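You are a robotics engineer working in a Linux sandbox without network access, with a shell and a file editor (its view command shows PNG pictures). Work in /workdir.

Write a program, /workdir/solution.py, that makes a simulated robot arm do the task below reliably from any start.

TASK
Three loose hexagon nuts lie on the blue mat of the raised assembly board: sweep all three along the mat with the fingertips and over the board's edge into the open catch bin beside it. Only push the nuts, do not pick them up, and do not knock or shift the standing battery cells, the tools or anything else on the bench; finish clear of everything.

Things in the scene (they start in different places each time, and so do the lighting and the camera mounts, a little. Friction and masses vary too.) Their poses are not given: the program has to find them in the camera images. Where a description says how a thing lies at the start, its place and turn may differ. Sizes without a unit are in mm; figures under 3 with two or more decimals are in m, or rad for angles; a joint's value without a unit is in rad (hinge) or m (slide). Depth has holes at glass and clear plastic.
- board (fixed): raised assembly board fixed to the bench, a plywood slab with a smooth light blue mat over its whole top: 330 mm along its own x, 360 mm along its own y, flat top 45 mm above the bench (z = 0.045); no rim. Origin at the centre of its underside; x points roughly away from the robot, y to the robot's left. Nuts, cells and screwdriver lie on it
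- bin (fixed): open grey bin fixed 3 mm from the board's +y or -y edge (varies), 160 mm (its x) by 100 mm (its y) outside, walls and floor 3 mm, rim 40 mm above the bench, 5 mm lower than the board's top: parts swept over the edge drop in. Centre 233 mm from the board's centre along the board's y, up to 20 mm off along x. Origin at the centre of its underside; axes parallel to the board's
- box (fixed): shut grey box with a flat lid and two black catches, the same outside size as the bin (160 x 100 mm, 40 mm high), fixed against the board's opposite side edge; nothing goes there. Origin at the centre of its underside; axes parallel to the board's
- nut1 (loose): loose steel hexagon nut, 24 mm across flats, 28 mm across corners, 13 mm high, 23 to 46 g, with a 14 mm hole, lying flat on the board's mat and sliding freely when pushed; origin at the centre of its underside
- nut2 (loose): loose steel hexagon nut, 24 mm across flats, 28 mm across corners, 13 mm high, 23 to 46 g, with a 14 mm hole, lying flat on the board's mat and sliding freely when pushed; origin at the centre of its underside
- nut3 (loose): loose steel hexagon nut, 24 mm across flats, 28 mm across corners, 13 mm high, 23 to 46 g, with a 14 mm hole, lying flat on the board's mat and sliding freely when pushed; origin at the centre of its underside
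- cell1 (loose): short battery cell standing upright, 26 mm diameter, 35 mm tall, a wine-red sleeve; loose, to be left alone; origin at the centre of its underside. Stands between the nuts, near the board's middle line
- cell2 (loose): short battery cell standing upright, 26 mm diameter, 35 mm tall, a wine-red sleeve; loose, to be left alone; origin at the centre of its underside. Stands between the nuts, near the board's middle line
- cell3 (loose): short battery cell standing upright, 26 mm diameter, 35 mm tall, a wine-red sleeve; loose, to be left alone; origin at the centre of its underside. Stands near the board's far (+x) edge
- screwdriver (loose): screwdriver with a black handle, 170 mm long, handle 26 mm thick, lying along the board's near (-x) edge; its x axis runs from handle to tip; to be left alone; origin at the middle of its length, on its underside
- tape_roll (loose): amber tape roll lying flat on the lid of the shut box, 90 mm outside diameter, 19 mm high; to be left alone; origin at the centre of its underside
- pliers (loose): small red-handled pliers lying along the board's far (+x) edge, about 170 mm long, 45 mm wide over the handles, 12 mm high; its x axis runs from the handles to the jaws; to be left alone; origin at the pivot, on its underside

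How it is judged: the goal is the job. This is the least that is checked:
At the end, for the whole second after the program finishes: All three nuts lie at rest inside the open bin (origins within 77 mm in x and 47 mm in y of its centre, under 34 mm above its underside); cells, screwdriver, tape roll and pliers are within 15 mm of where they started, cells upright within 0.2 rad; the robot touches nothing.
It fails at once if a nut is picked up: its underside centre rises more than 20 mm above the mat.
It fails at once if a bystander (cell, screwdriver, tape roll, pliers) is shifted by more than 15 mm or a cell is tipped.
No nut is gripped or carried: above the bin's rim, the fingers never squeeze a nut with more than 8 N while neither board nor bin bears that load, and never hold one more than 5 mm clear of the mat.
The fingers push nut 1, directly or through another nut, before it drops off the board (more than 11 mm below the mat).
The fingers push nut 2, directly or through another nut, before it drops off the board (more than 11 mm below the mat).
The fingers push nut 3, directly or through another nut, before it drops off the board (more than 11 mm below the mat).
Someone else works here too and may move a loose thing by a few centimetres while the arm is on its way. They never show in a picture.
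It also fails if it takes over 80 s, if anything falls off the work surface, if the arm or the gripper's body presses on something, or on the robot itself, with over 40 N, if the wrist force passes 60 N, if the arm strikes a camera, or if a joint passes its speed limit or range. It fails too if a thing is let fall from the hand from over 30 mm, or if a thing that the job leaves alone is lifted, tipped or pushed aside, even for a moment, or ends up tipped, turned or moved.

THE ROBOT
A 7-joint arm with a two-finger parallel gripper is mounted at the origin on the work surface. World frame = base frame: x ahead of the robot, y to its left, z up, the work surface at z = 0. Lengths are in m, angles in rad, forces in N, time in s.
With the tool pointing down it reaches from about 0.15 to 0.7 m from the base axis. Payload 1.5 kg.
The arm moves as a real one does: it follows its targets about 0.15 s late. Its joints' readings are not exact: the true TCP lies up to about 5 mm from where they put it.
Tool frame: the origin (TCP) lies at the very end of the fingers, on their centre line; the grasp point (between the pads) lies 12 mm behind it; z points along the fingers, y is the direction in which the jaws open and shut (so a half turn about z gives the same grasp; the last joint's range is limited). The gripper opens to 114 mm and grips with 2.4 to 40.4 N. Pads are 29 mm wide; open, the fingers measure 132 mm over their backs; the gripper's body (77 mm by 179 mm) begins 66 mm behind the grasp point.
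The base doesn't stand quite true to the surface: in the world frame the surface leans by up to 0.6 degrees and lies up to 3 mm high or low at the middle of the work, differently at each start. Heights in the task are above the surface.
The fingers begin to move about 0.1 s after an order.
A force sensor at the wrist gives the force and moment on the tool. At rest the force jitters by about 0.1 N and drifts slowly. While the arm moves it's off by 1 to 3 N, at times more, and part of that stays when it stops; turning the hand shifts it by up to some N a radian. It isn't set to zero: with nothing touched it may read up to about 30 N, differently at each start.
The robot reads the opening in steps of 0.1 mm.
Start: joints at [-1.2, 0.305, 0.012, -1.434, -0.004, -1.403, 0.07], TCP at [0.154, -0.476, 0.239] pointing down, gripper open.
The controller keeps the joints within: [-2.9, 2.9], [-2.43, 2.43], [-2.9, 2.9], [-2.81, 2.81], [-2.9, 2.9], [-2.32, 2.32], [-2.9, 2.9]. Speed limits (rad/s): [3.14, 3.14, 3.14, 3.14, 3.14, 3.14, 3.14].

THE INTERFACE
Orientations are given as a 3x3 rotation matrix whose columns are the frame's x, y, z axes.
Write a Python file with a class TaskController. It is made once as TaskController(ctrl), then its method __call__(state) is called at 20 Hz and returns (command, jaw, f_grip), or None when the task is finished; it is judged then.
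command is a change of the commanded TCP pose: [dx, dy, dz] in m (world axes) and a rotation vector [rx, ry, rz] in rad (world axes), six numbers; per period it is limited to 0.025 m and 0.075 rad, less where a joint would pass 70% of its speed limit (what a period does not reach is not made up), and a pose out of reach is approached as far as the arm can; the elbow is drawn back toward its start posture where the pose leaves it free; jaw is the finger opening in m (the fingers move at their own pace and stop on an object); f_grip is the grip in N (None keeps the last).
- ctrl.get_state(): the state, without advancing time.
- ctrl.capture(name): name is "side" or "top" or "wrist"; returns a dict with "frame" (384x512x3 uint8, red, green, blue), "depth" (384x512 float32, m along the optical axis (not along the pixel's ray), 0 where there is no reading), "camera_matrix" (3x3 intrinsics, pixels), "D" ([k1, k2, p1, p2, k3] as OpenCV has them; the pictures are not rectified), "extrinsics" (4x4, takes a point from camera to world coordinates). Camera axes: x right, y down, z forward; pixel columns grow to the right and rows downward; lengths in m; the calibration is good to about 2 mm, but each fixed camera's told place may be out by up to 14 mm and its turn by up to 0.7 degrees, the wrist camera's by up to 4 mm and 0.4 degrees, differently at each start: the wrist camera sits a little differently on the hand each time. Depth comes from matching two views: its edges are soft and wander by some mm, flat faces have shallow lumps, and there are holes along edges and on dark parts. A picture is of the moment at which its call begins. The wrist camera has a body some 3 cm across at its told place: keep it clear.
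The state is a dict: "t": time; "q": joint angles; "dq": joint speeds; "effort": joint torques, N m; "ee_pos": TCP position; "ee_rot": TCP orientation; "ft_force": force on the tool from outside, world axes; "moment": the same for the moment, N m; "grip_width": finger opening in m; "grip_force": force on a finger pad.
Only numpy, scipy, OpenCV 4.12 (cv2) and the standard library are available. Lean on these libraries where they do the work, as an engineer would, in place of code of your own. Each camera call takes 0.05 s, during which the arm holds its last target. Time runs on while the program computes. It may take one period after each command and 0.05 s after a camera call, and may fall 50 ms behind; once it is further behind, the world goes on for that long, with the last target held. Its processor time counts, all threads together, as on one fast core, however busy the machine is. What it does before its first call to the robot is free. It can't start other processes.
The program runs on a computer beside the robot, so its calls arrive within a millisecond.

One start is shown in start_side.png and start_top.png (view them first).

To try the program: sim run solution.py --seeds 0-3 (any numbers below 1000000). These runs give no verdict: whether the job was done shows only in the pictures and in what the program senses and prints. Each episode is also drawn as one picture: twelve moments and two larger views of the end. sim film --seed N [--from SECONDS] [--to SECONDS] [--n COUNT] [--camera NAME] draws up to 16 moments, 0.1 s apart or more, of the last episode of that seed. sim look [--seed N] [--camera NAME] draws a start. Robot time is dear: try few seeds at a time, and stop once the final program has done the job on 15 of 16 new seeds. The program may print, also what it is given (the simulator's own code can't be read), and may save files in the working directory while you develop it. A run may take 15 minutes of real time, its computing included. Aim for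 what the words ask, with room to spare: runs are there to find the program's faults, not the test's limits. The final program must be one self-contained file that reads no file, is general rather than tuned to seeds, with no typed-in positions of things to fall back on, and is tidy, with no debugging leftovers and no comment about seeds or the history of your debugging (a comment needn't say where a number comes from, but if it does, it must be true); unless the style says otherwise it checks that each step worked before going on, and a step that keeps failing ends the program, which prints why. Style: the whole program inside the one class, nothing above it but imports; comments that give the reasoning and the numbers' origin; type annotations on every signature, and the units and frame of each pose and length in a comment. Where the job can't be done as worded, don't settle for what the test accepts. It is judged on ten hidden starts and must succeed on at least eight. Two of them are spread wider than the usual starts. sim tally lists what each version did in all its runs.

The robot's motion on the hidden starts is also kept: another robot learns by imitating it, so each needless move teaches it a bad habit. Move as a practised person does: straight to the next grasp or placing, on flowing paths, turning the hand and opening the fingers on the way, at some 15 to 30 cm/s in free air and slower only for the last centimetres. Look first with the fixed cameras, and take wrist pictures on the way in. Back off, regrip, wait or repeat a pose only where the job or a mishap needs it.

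View /workdir/start_side.png

View /workdir/start_top.png

```bash
cd /workdir; ls -la; sim --help; sim run --help; sim look --help; sim film --help; nproc; python3 -c "import cv2,scipy,matplotlib"
```

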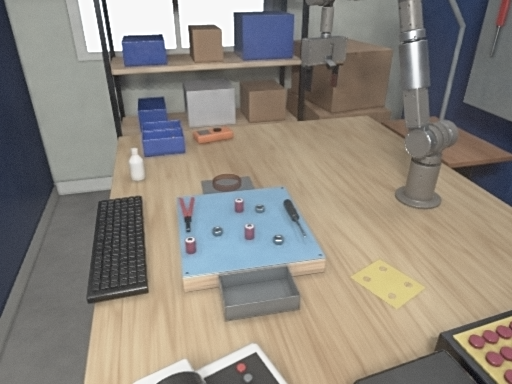

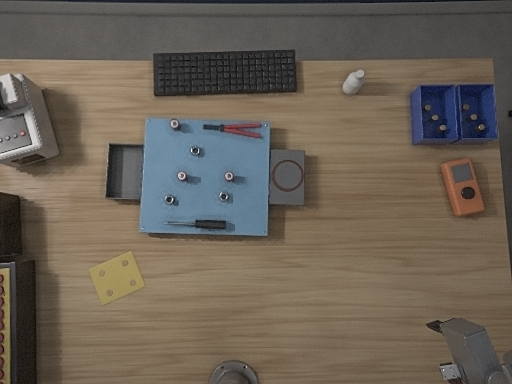

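```text
total 540
drwxr-xr-x  3 agent agent   4096 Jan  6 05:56 .
drwxr-xr-x 23 root  root    4096 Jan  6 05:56 ..
drwxr-xr-x  2 agent agent   4096 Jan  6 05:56 pics
-rw-r--r--  1 agent agent 271020 Jan  1  1970 start_side.png
-rw-r--r--  1 agent agent 263403 Jan  1  1970 start_top.png
usage: sim [-h] {run,look,film,tally} ...

positional arguments:
  {run,look,film,tally}

options:
  -h, --help            show this help message and exit
usage: sim run [-h] [--seeds SEEDS] [--film] program

positional arguments:
  program

options:
  -h, --help     show this help message and exit
  --seeds SEEDS
  --film
usage: sim look [-h] [--seed SEED] [--camera CAMERA]

options:
  -h, --help       show this help message and exit
  --seed SEED
  --camera CAMERA
usage: sim film [-h] [--seed SEED] [--from START] [--to STOP] [--n N]
                [--camera CAMERA]

options:
  -h, --help       show this help message and exit
  --seed SEED
  --from START
  --to STOP
  --n N
  --camera CAMERA
4
Traceback (most recent call last):
  File "<string>", line 1, in <module>
    import cv2,scipy,matplotlib
ModuleNotFoundError: No module named 'matplotlib'
```

```bash
cd /workdir; for s in 1 2 3; do sim look --seed $s --camera top; done; sim look --seed 1 --camera wrist; ls pics; sim tally
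cat > cap.py <<'E'
import numpy as np, pickle, time
class TaskController:
    def __init__(s, ctrl):
        s.c=ctrl
    def __call__(s, st):
        d={n:s.c.capture(n) for n in ("top","side","wrist")}
        d['top2']=s.c.capture('top')
        d['st']=st
        print(st)
        for n in ("top","side","wrist"): print(n,d[n]['camera_matrix'],d[n]['D'],d[n]['extrinsics'])
        pickle.dump(d,open('cap_%d.pkl'%(int(abs(d['top']['extrinsics'][0,3])*1e7)),'wb'))
        return None
E
sim run cap.py --seeds 0-1; ls
```

```text
picture: /workdir/pics/look_1.png
picture: /workdir/pics/look_2.png
picture: /workdir/pics/look_3.png
picture: /workdir/pics/look_4.png
look_1.png
look_2.png
look_3.png
look_4.png
no runs yet
seed 0: ran (1.5 s)
  peaks (forces smoothed over 0.04 s; joint_speed as a share of its limit): {'wrist_N': 0.05, 'joint_speed': 0.0}
  printed:
    {'t': 0.0, 'q': array([-1.19825206e+00,  3.09451941e-01,  1.45039191e-02, -1.43395886e+00,
           -4.06786889e-04, -1.40003865e+00,  6.82700738e-02]), 'dq': array([-0.00196231, -0.00034088, -0.00153697,  0.00145946,  0.00500101,
            0.0060125 ,  0.00021512]), 'effort': array([-9.68084802e-02, -1.52924240e+01, -6.26801160e-01,  1.05620431e+01,
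           -3.73512334e-01, -4.63482574e-03,  3.59774576e-03]), 'ee_pos': array([ 0.15734852, -0.47573175,  0.23600943]), 'ee_rot': array([[ 0.31282527, -0.94980585,  0.00303175],
           [-0.94980838, -0.31281587,  0.00320493],
           [-0.00209568, -0.00388216, -0.99999027]]), 'ft_force': array([  4.3500238 ,   8.42735041, -14.12006024]), 'moment': array([ 0.27912967, -0.01386335,  0.07589847]), 'grip_force': 0.0, 'grip_width': 0.11422399999999999}
    top [[407.09867614   0.         248.5783838 ]
     [  0.         407.09867614 189.30123965]
     [  0.           0.           1.        ]] [0.05150495 0.         0.         0.         0.        ] [[-0.01302135 -0.99290157  0.11822401  0.40689528]
     [-0.99990632  0.01342872  0.0026497  -0.04598236]
     [-0.00421848 -0.11817843 -0.99298341  1.19672125]
     [ 0.          0.          0.          1.        ]]
    side [[396.21503208   0.         254.97665944]
     [  0.         396.21503208 193.61675023]
     [  0.           0.           1.        ]] [-0.01849388  0.          0.          0.          0.        ] [[-0.97717072  0.08250273 -0.19578223  0.76403624]
     [ 0.21088309  0.48856769 -0.8466581   0.92712659]
     [ 0.02580127 -0.86861666 -0.49481248  0.61900072]
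     [ 0.          0.          0.          1.        ]]
    wrist [[333.95875502   0.         255.24821664]
     [  0.         333.95875502 190.59166556]
     [  0.           0.           1.        ]] [-0.01656908  0.          0.          0.          0.        ] [[-0.9494656  -0.30571467 -0.07108882  0.18718647]
     [-0.31383928  0.9214725   0.22889592 -0.53551027]
     [-0.00447045  0.23963927 -0.97085171  0.39987448]
     [ 0.          0.          0.          1.        ]]
seed 1: ran (1.5 s)
  peaks (forces smoothed over 0.04 s; joint_speed as a share of its limit): {'wrist_N': 0.35, 'joint_speed': 0.01}
  printed:
    {'t': 0.0, 'q': array([-1.20082609e+00,  3.04898294e-01,  1.45389222e-02, -1.43393108e+00,
           -2.12361575e-04, -1.40003290e+00,  6.87202110e-02]), 'dq': array([-0.01081266, -0.00088263,  0.00245133,  0.00202836,  0.00687741,
            0.00245069,  0.00058274]), 'effort': array([ 1.32496401e-01, -1.99304232e+01, -5.71182465e-01,  1.05854706e+01,
           -4.58711652e-01,  7.50749485e-04,  8.72522115e-03]), 'ee_pos': array([ 0.15614272, -0.47597018,  0.23829051]), 'ee_rot': array([[ 0.30995138, -0.95073985,  0.00488655],
           [-0.9507492 , -0.30995959, -0.00100376],
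           [ 0.00246895, -0.00433477, -0.99998756]]), 'ft_force': array([ 1.27337322, -7.98655085, -3.63976721]), 'moment': array([ 0.02360634, -0.01237007,  0.0197496 ]), 'grip_force': 0.0, 'grip_width': 0.11422399999999999}
    top [[407.09867614   0.         248.5783838 ]
     [  0.         407.09867614 189.30123965]
     [  0.           0.           1.        ]] [0.05150495 0.         0.         0.         0.        ] [[-0.0198266  -0.99257019  0.12004718  0.38930499]
     [-0.99977255  0.02062625  0.0054221  -0.02506603]
     [-0.00785794 -0.11991237 -0.99275338  1.20987713]
     [ 0.          0.          0.          1.        ]]
    side [[396.21503208   0.         254.97665944]
     [  0.         396.21503208 193.61675023]
     [  0.           0.           1.        ]] [-0.01849388  0.          0.          0.          0.        ] [[-0.97103345  0.12529026 -0.20346103  0.76889772]
     [ 0.23877134  0.47646944 -0.84614722  0.94439743]
     [-0.00907104 -0.87021792 -0.49258349  0.62378291]
     [ 0.          0.          0.          1.        ]]
    wrist [[333.95875502   0.         255.24821664]
     [  0.         333.95875502 190.59166556]
     [  0.           0.           1.        ]] [-0.01656908  0.          0.          0.          0.        ] [[-0.95085655 -0.30203602 -0.06816203  0.18474608]
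     [-0.30959064  0.92382079  0.22518612 -0.53539316]
     [-0.00504482  0.23522202 -0.97192857  0.40246816]
     [ 0.          0.          0.          1.        ]]
2 run
cap.py
cap_3893049.pkl
cap_4068952.pkl
pics
start_side.png
start_top.png
```

```bash
cd /workdir; for s in 4 5 6 7 8 9 ; do sim look --seed $s --camera top; done; python3 -c "
import cv2,numpy as np
ims=[cv2.imread('pics/look_%d.png'%i) for i in [1,2,3,5,6,7,8,9,10]]
print(ims[0].shape)
ims=[cv2.resize(i[40:290,60:400],None,fx=1.8,fy=1.8,interpolation=cv2.INTER_CUBIC) for i in ims]
cv2.imwrite('m.png',np.vstack([np.hstack(ims[i:i+3]) for i in (0,3,6)]))"
```

View /workdir/m.png

View /workdir/pics/look_4.png

```text
picture: /workdir/pics/look_5.png
picture: /workdir/pics/look_6.png
picture: /workdir/pics/look_7.png
picture: /workdir/pics/look_8.png
picture: /workdir/pics/look_9.png
picture: /workdir/pics/look_10.png
(384, 512, 3)
```

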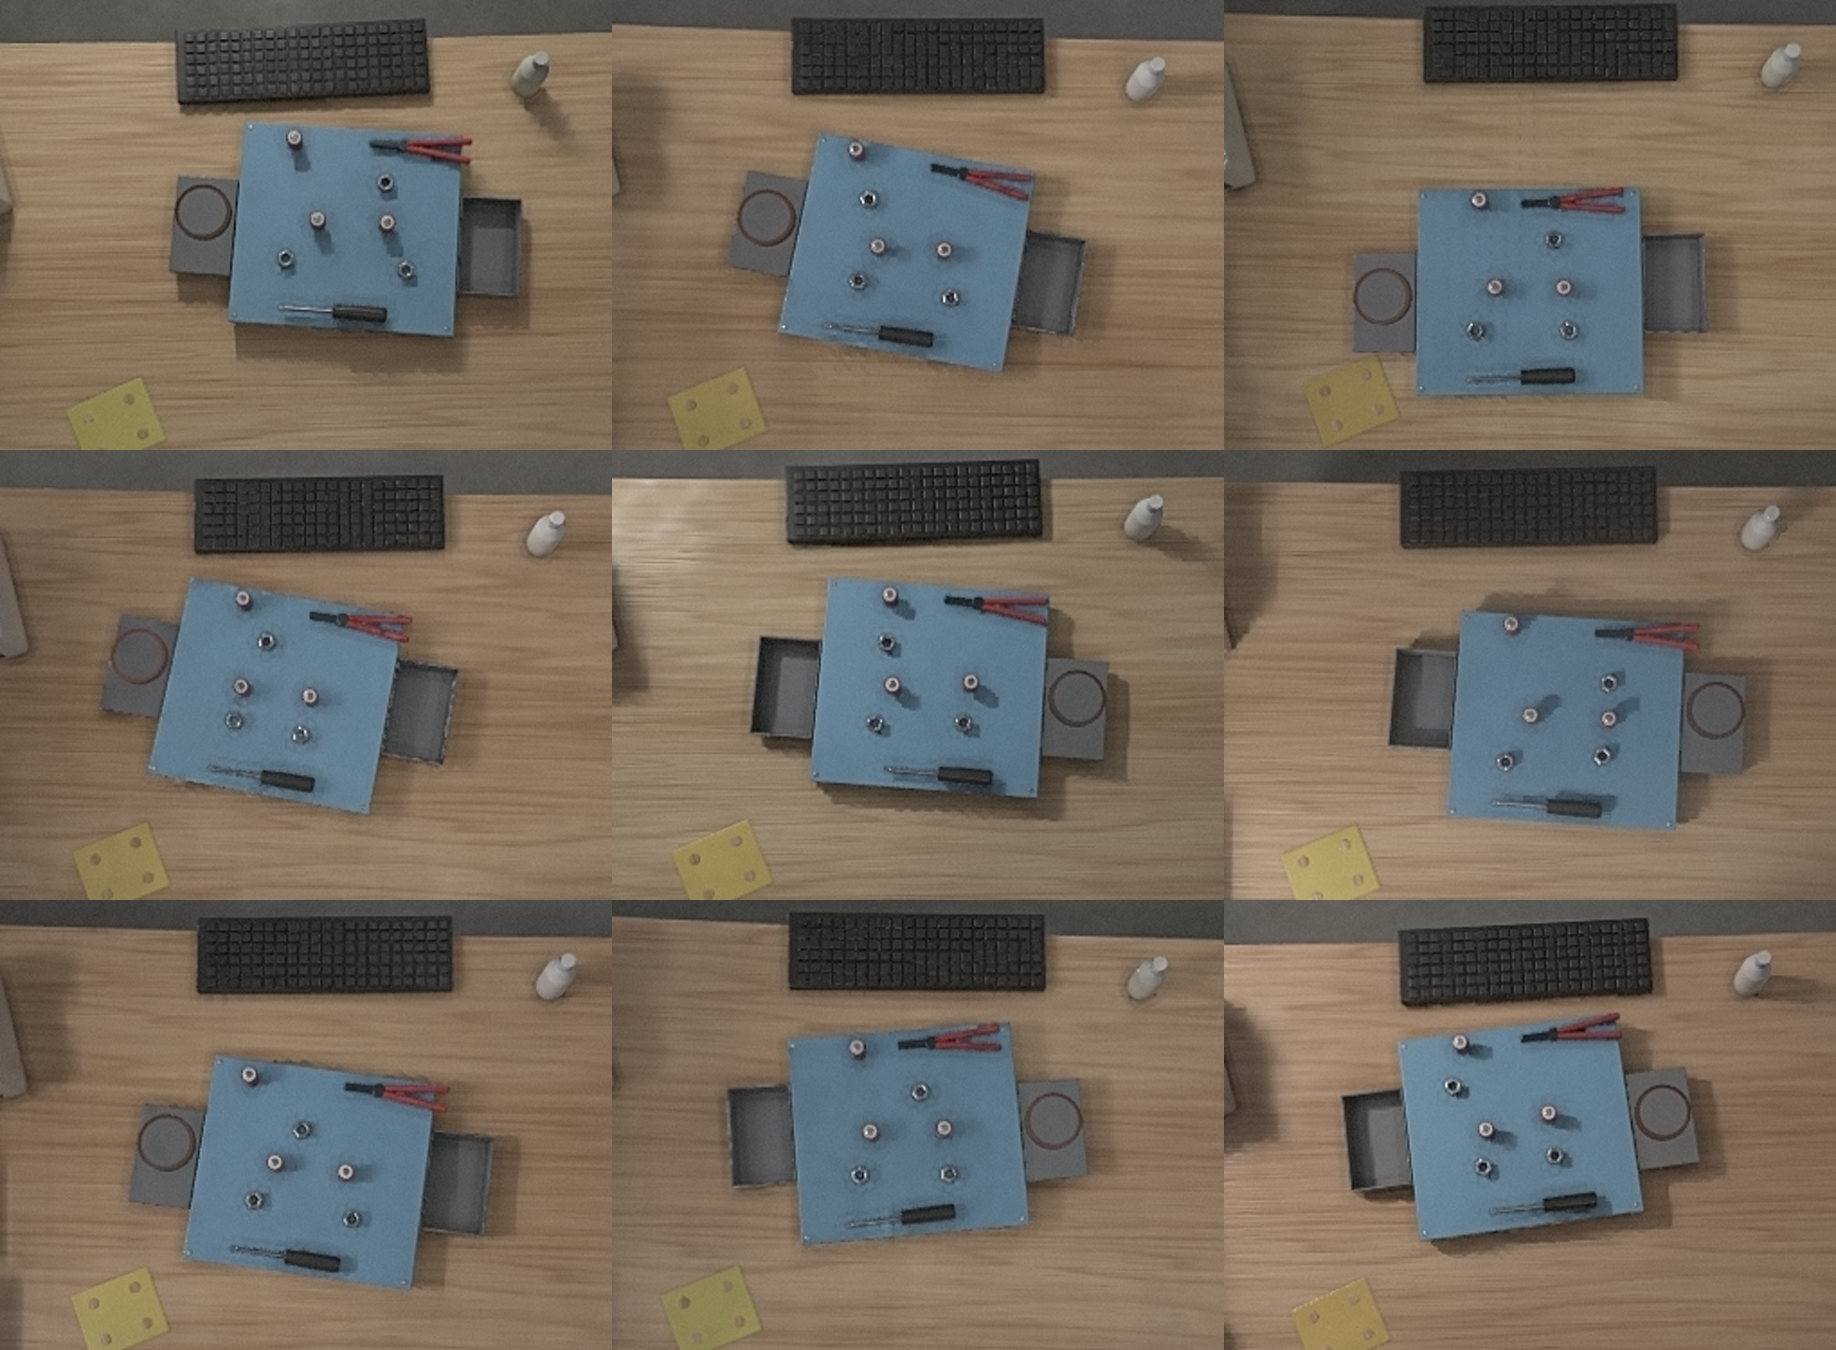

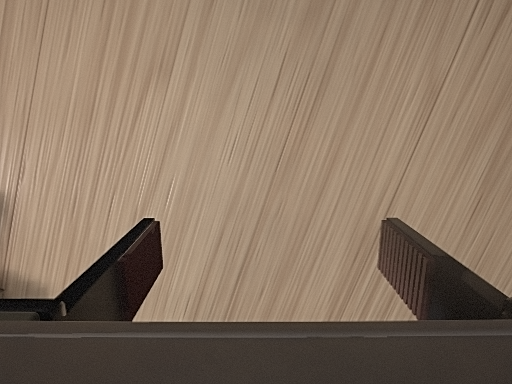

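```bash
cd /workdir; cat > v.py <<'E'
import pickle,cv2,numpy as np,glob
def cloud(c):
    v,u=np.mgrid[:384,:512]
    r=cv2.undistortPoints(np.stack([u,v],-1).reshape(-1,1,2).astype(np.float32),c['camera_matrix'],np.array(c['D'])).reshape(384,512,2)
    r=np.dstack([r,np.ones((384,512))]);T=c['extrinsics']
    return (r*c['depth'][...,None])@T[:3,:3].T+T[:3,3]
def zc(c,lo=-.01,hi=.09):
    P=cloud(c);z=cv2.applyColorMap(np.clip((P[...,2]-lo)/(hi-lo)*255,0,255).astype(np.uint8),cv2.COLORMAP_TURBO);z[c['depth']==0]=0;return z
if __name__=='__main__':
  rows=[]
  for f in sorted(glob.glob('cap_*.pkl')):
    d=pickle.load(open(f,'rb'));c=d['top']
    u=lambda i:cv2.resize(i[90:260,90:340],None,fx=3,fy=3,interpolation=cv2.INTER_NEAREST)
    rows.append(np.hstack([u(c['frame'][...,::-1]),u(zc(c))]))
    w=d['wrist'];st=d['st'];T=np.eye(4);T[:3,:3]=st['ee_rot'];T[:3,3]=st['ee_pos'];print((np.linalg.inv(T)@w['extrinsics']).round(4))
  cv2.imwrite('m.png',np.vstack(rows))
  cv2.imwrite('m2.png',cv2.resize(np.vstack([w['frame'][180:,:,::-1],zc(w,0.2,0.32)[180:]]),None,fx=3,fy=3))
E
python3 v.py
```

View /workdir/m.png

View /workdir/m2.png

```text
[[-4.000e-04 -9.714e-01 -2.376e-01  6.580e-02]
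 [ 1.000e+00 -2.000e-04 -8.000e-04 -9.500e-03]
 [ 7.000e-04 -2.376e-01  9.714e-01 -1.640e-01]
 [ 0.000e+00  0.000e+00  0.000e+00  1.000e+00]]
[[ 1.100e-03 -9.714e-01 -2.376e-01  6.580e-02]
 [ 1.000e+00  1.200e-03 -3.000e-04 -1.030e-02]
 [ 6.000e-04 -2.376e-01  9.714e-01 -1.640e-01]
 [ 0.000e+00  0.000e+00  0.000e+00  1.000e+00]]
```

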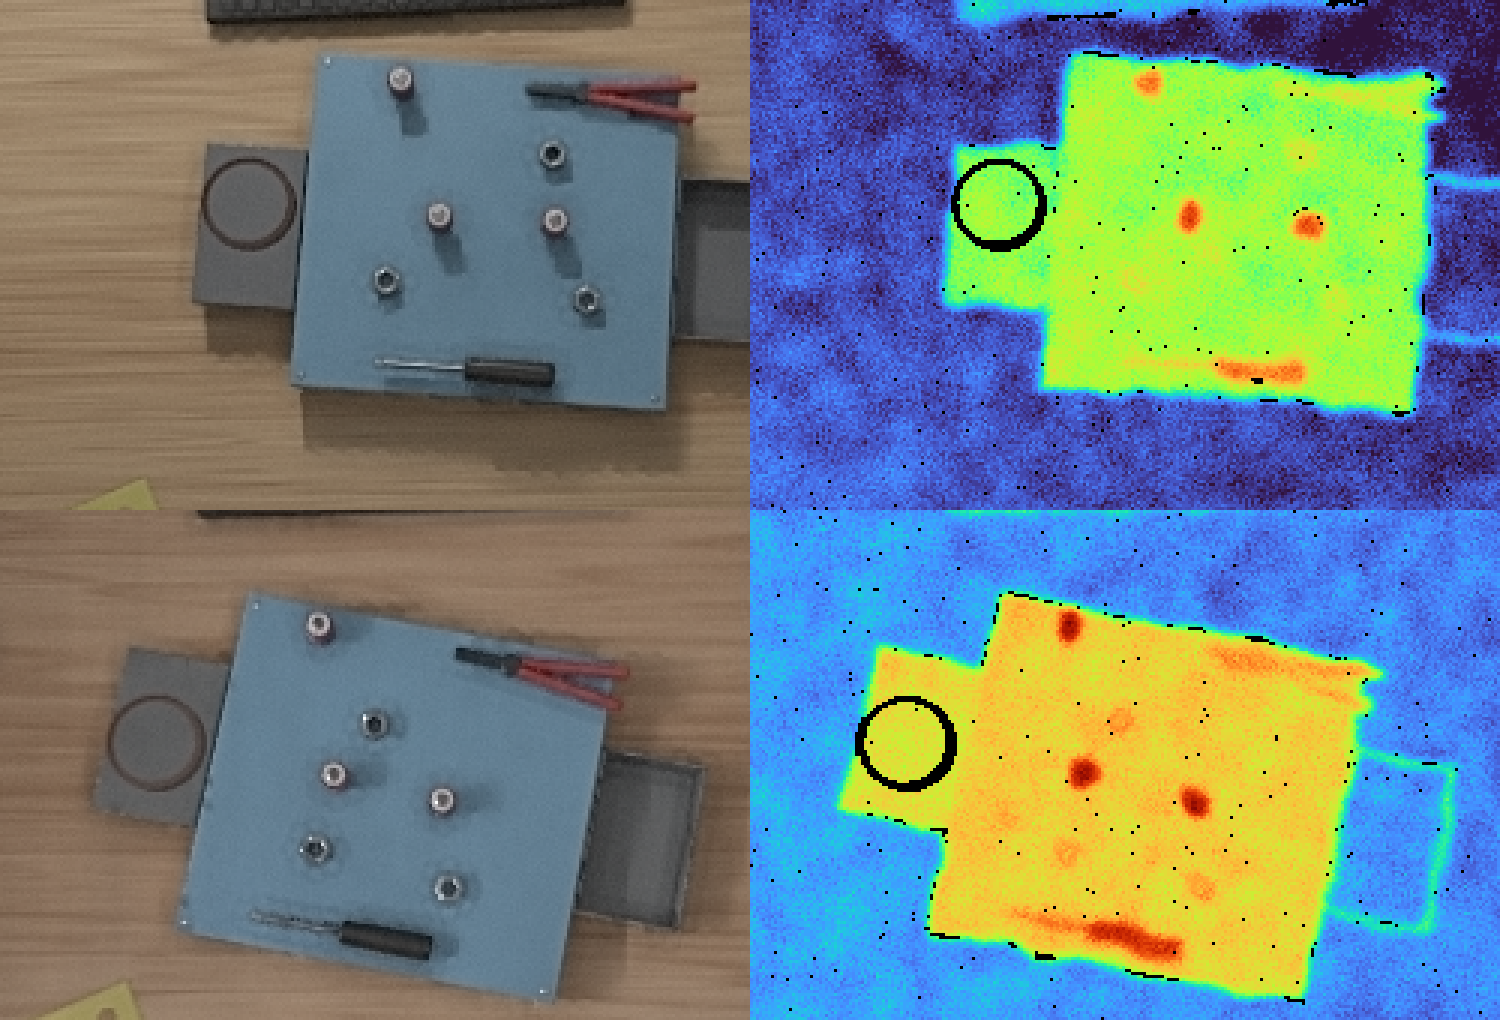

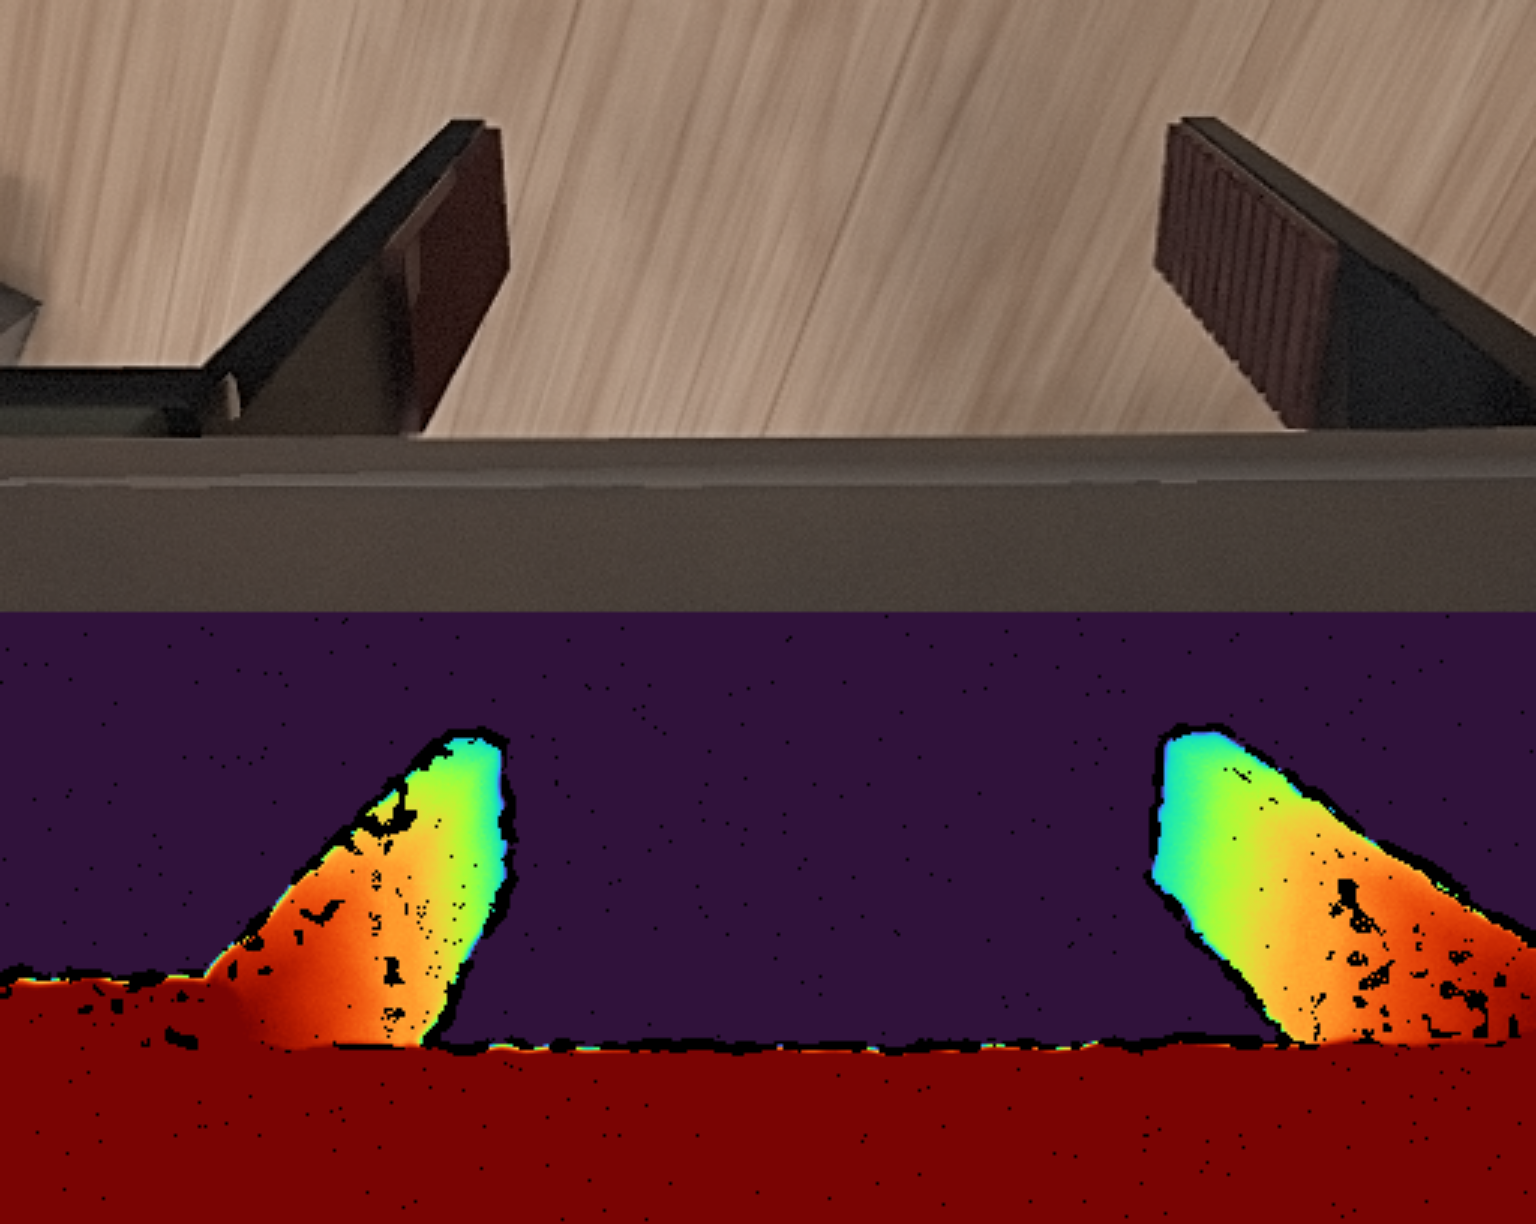

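```bash
cd /workdir; cat > t.py <<'E'
from v import *
np.set_printoptions(precision=4,suppress=True)
rows=[]
for f in sorted(glob.glob('cap_*.pkl')):
    d=pickle.load(open(f,'rb'));c=d['top']
    im=c['frame'].astype(np.float32)+1
    b=(im[...,2]-im[...,0])/(im[...,2]+im[...,0]); g=(im[...,1]-im[...,0])/(im[...,1]+im[...,0])
    print(im[150,200],b[150,200],g[150,200])
    u=lambda i:cv2.resize(i[90:260,90:370],None,fx=3,fy=3,interpolation=cv2.INTER_NEAREST)
    cm=lambda a,lo,hi:cv2.applyColorMap(np.clip((a-lo)/(hi-lo)*255,0,255).astype(np.uint8),cv2.COLORMAP_TURBO)
    rows.append(np.hstack([u(cm(b,-.2,.35)),u(cm(g,-.2,.25))]))
    w=d['wrist'];st=d['st'];P=(cloud(w)-st['ee_pos'])@st['ee_rot']
    ok=(w['depth']>0)
    for s in(-1,1):
      for z0 in np.arange(-.07,.01,.01):
        m=ok&(P[...,2]>z0)&(P[...,2]<z0+.01)&(P[...,1]*s>0)
        if m.sum()>10: print(s,round(z0,3),m.sum(),np.percentile(P[m]*1000,[1,50,99],axis=0).T.round(1).ravel())
    print([ (v,w['depth'][v,256]) for v in (330,345,360,380)], P[[330,345,360,380],256])
    p=cloud(w)[20:200].reshape(-1,3);p=p[w['depth'][20:200].ravel()>0];A=np.c_[p[:,:2]-p[:,:2].mean(0),np.ones(len(p))];x=np.linalg.lstsq(A,p[:,2],rcond=None)[0];print(x,(A@x-p[:,2]).std())
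cv2.imwrite('m.png',np.vstack(rows))
cv2.imwrite('m2.png',np.vstack([pickle.load(open(f,'rb'))['wrist']['frame'][200:,:,::-1] for f in sorted(glob.glob('cap_*.pkl'))]).repeat(2,0).repeat(2,1))
E
python3 t.py
```

View /workdir/m.png

View /workdir/m2.png

```text
[ 98. 125. 142.] 0.18333334 0.12107623
-1 -0.07 872 [ -5.8   6.9  12.  -75.2 -61.2 -18.6 -69.9 -65.  -60.2]
-1 -0.06 1000 [-12.6   3.   12.1 -71.5 -61.4 -58.1 -59.9 -54.2 -50.1]
-1 -0.05 1061 [-14.2   3.2  12.4 -76.5 -59.  -57.9 -50.  -46.4 -40.2]
-1 -0.04 618 [-19.    3.6  12.3 -75.3 -58.6 -57.7 -39.9 -35.2 -30.1]
-1 -0.03 572 [-22.2   2.1  12.1 -77.3 -58.7 -57.9 -29.9 -25.2 -20.1]
-1 -0.02 415 [-36.9   2.   11.8 -91.3 -58.7 -57.9 -19.9 -15.6 -10.1]
-1 -0.01 210 [-43.9   0.9  11.6 -82.8 -59.4 -58.1  -9.9  -7.2  -0.5]
-1 0.0 69 [ -46.8   -2.6    9.3 -104.4  -62.1  -46.5    0.1    3.8    9.5]
1 -0.07 979 [ -5.5   7.7  12.5  38.9  58.   70.4 -69.9 -64.8 -60.1]
1 -0.06 1115 [-11.8   4.   12.3  51.3  57.8  71.6 -59.9 -54.6 -50. ]
1 -0.05 1449 [-14.1   2.1  12.5  54.1  55.5  72.5 -50.  -46.8 -40.1]
1 -0.04 835 [-18.4   2.8  12.4  54.1  55.1  78.5 -39.9 -35.1 -30.1]
1 -0.03 707 [-18.3   2.5  12.2  53.9  54.9  73.5 -29.9 -25.3 -20.1]
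1 -0.02 585 [-21.2   1.8  12.   54.   55.   93.2 -19.9 -14.9 -10.1]
1 -0.01 281 [-26.    2.3  12.4  54.2  55.4  85.1  -9.9  -7.3  -0.2]
1 0.0 74 [-45.5  -4.3  10.9  57.   59.5 126.2   0.    4.3   9.4]
[(330, np.float32(0.07188064)), (345, np.float32(0.067490056)), (360, np.float32(0.06348799)), (380, np.float32(0.05722517))] [[ 0.0195 -0.0094 -0.1013]
 [ 0.0193 -0.0094 -0.1059]
 [ 0.0193 -0.0094 -0.11  ]
 [ 0.0205 -0.0094 -0.1161]]
[-0.0037  0.0037  0.0071] 0.0008488707967600001
[102. 131. 150.] 0.1904762 0.12446352
-1 -0.07 874 [ -7.6   5.3  11.5 -82.8 -58.4 -29.5 -69.9 -65.  -60.1]
-1 -0.06 1003 [-14.    3.   11.4 -88.7 -58.4 -54.9 -59.9 -54.8 -50.1]
-1 -0.05 1008 [-16.9   1.1  11.  -85.3 -56.  -55.  -50.  -46.8 -40.2]
-1 -0.04 617 [-23.9   2.2  11.5 -81.1 -55.8 -55.  -39.9 -35.1 -30.2]
-1 -0.03 540 [-31.7   2.7  11.7 -95.3 -55.9 -55.1 -29.8 -25.2 -20.2]
-1 -0.02 425 [ -41.1    0.7   10.9 -102.3  -56.   -54.   -19.9  -15.3  -10.2]
-1 -0.01 188 [ -48.8    0.3   10.6 -111.6  -56.4  -42.8  -10.    -7.2   -0.2]
-1 0.0 65 [ -46.3   -5.9    8.1 -126.3  -59.2  -55.9    0.3    3.1    9.2]
1 -0.07 1136 [ -6.5   5.8  11.7  22.4  61.8  71.  -69.9 -65.  -60.1]
1 -0.06 1023 [-12.9   2.4  11.8  57.8  61.7  73.5 -59.9 -55.  -50.1]
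1 -0.05 1513 [-16.6   0.1  11.5  57.7  59.3  71.7 -49.9 -46.8 -40.1]
1 -0.04 882 [-22.    1.2  11.6  57.7  58.9  70.3 -39.9 -35.3 -30.1]
1 -0.03 781 [-20.7   1.7  11.5  57.6  58.7  72.5 -29.9 -25.4 -20.1]
1 -0.02 616 [-37.6   0.5  11.7  57.7  58.7  76.6 -19.9 -14.9 -10.1]
1 -0.01 400 [-29.4  -0.6  11.1  57.5  58.6  76.7  -9.9  -6.9  -0.3]
1 0.0 79 [-57.1  -3.7   9.5  27.4  62.5  92.6   0.1   4.6   9.9]
[(330, np.float32(0.07395627)), (345, np.float32(0.07005546)), (360, np.float32(0.06326804)), (380, np.float32(0.059780397))] [[ 0.0181 -0.0101 -0.0995]
 [ 0.0175 -0.0101 -0.1036]
 [ 0.0194 -0.0101 -0.1102]
 [ 0.0185 -0.0101 -0.114 ]]
[0.0084 0.0107 0.0019] 0.0008514604747509754
```

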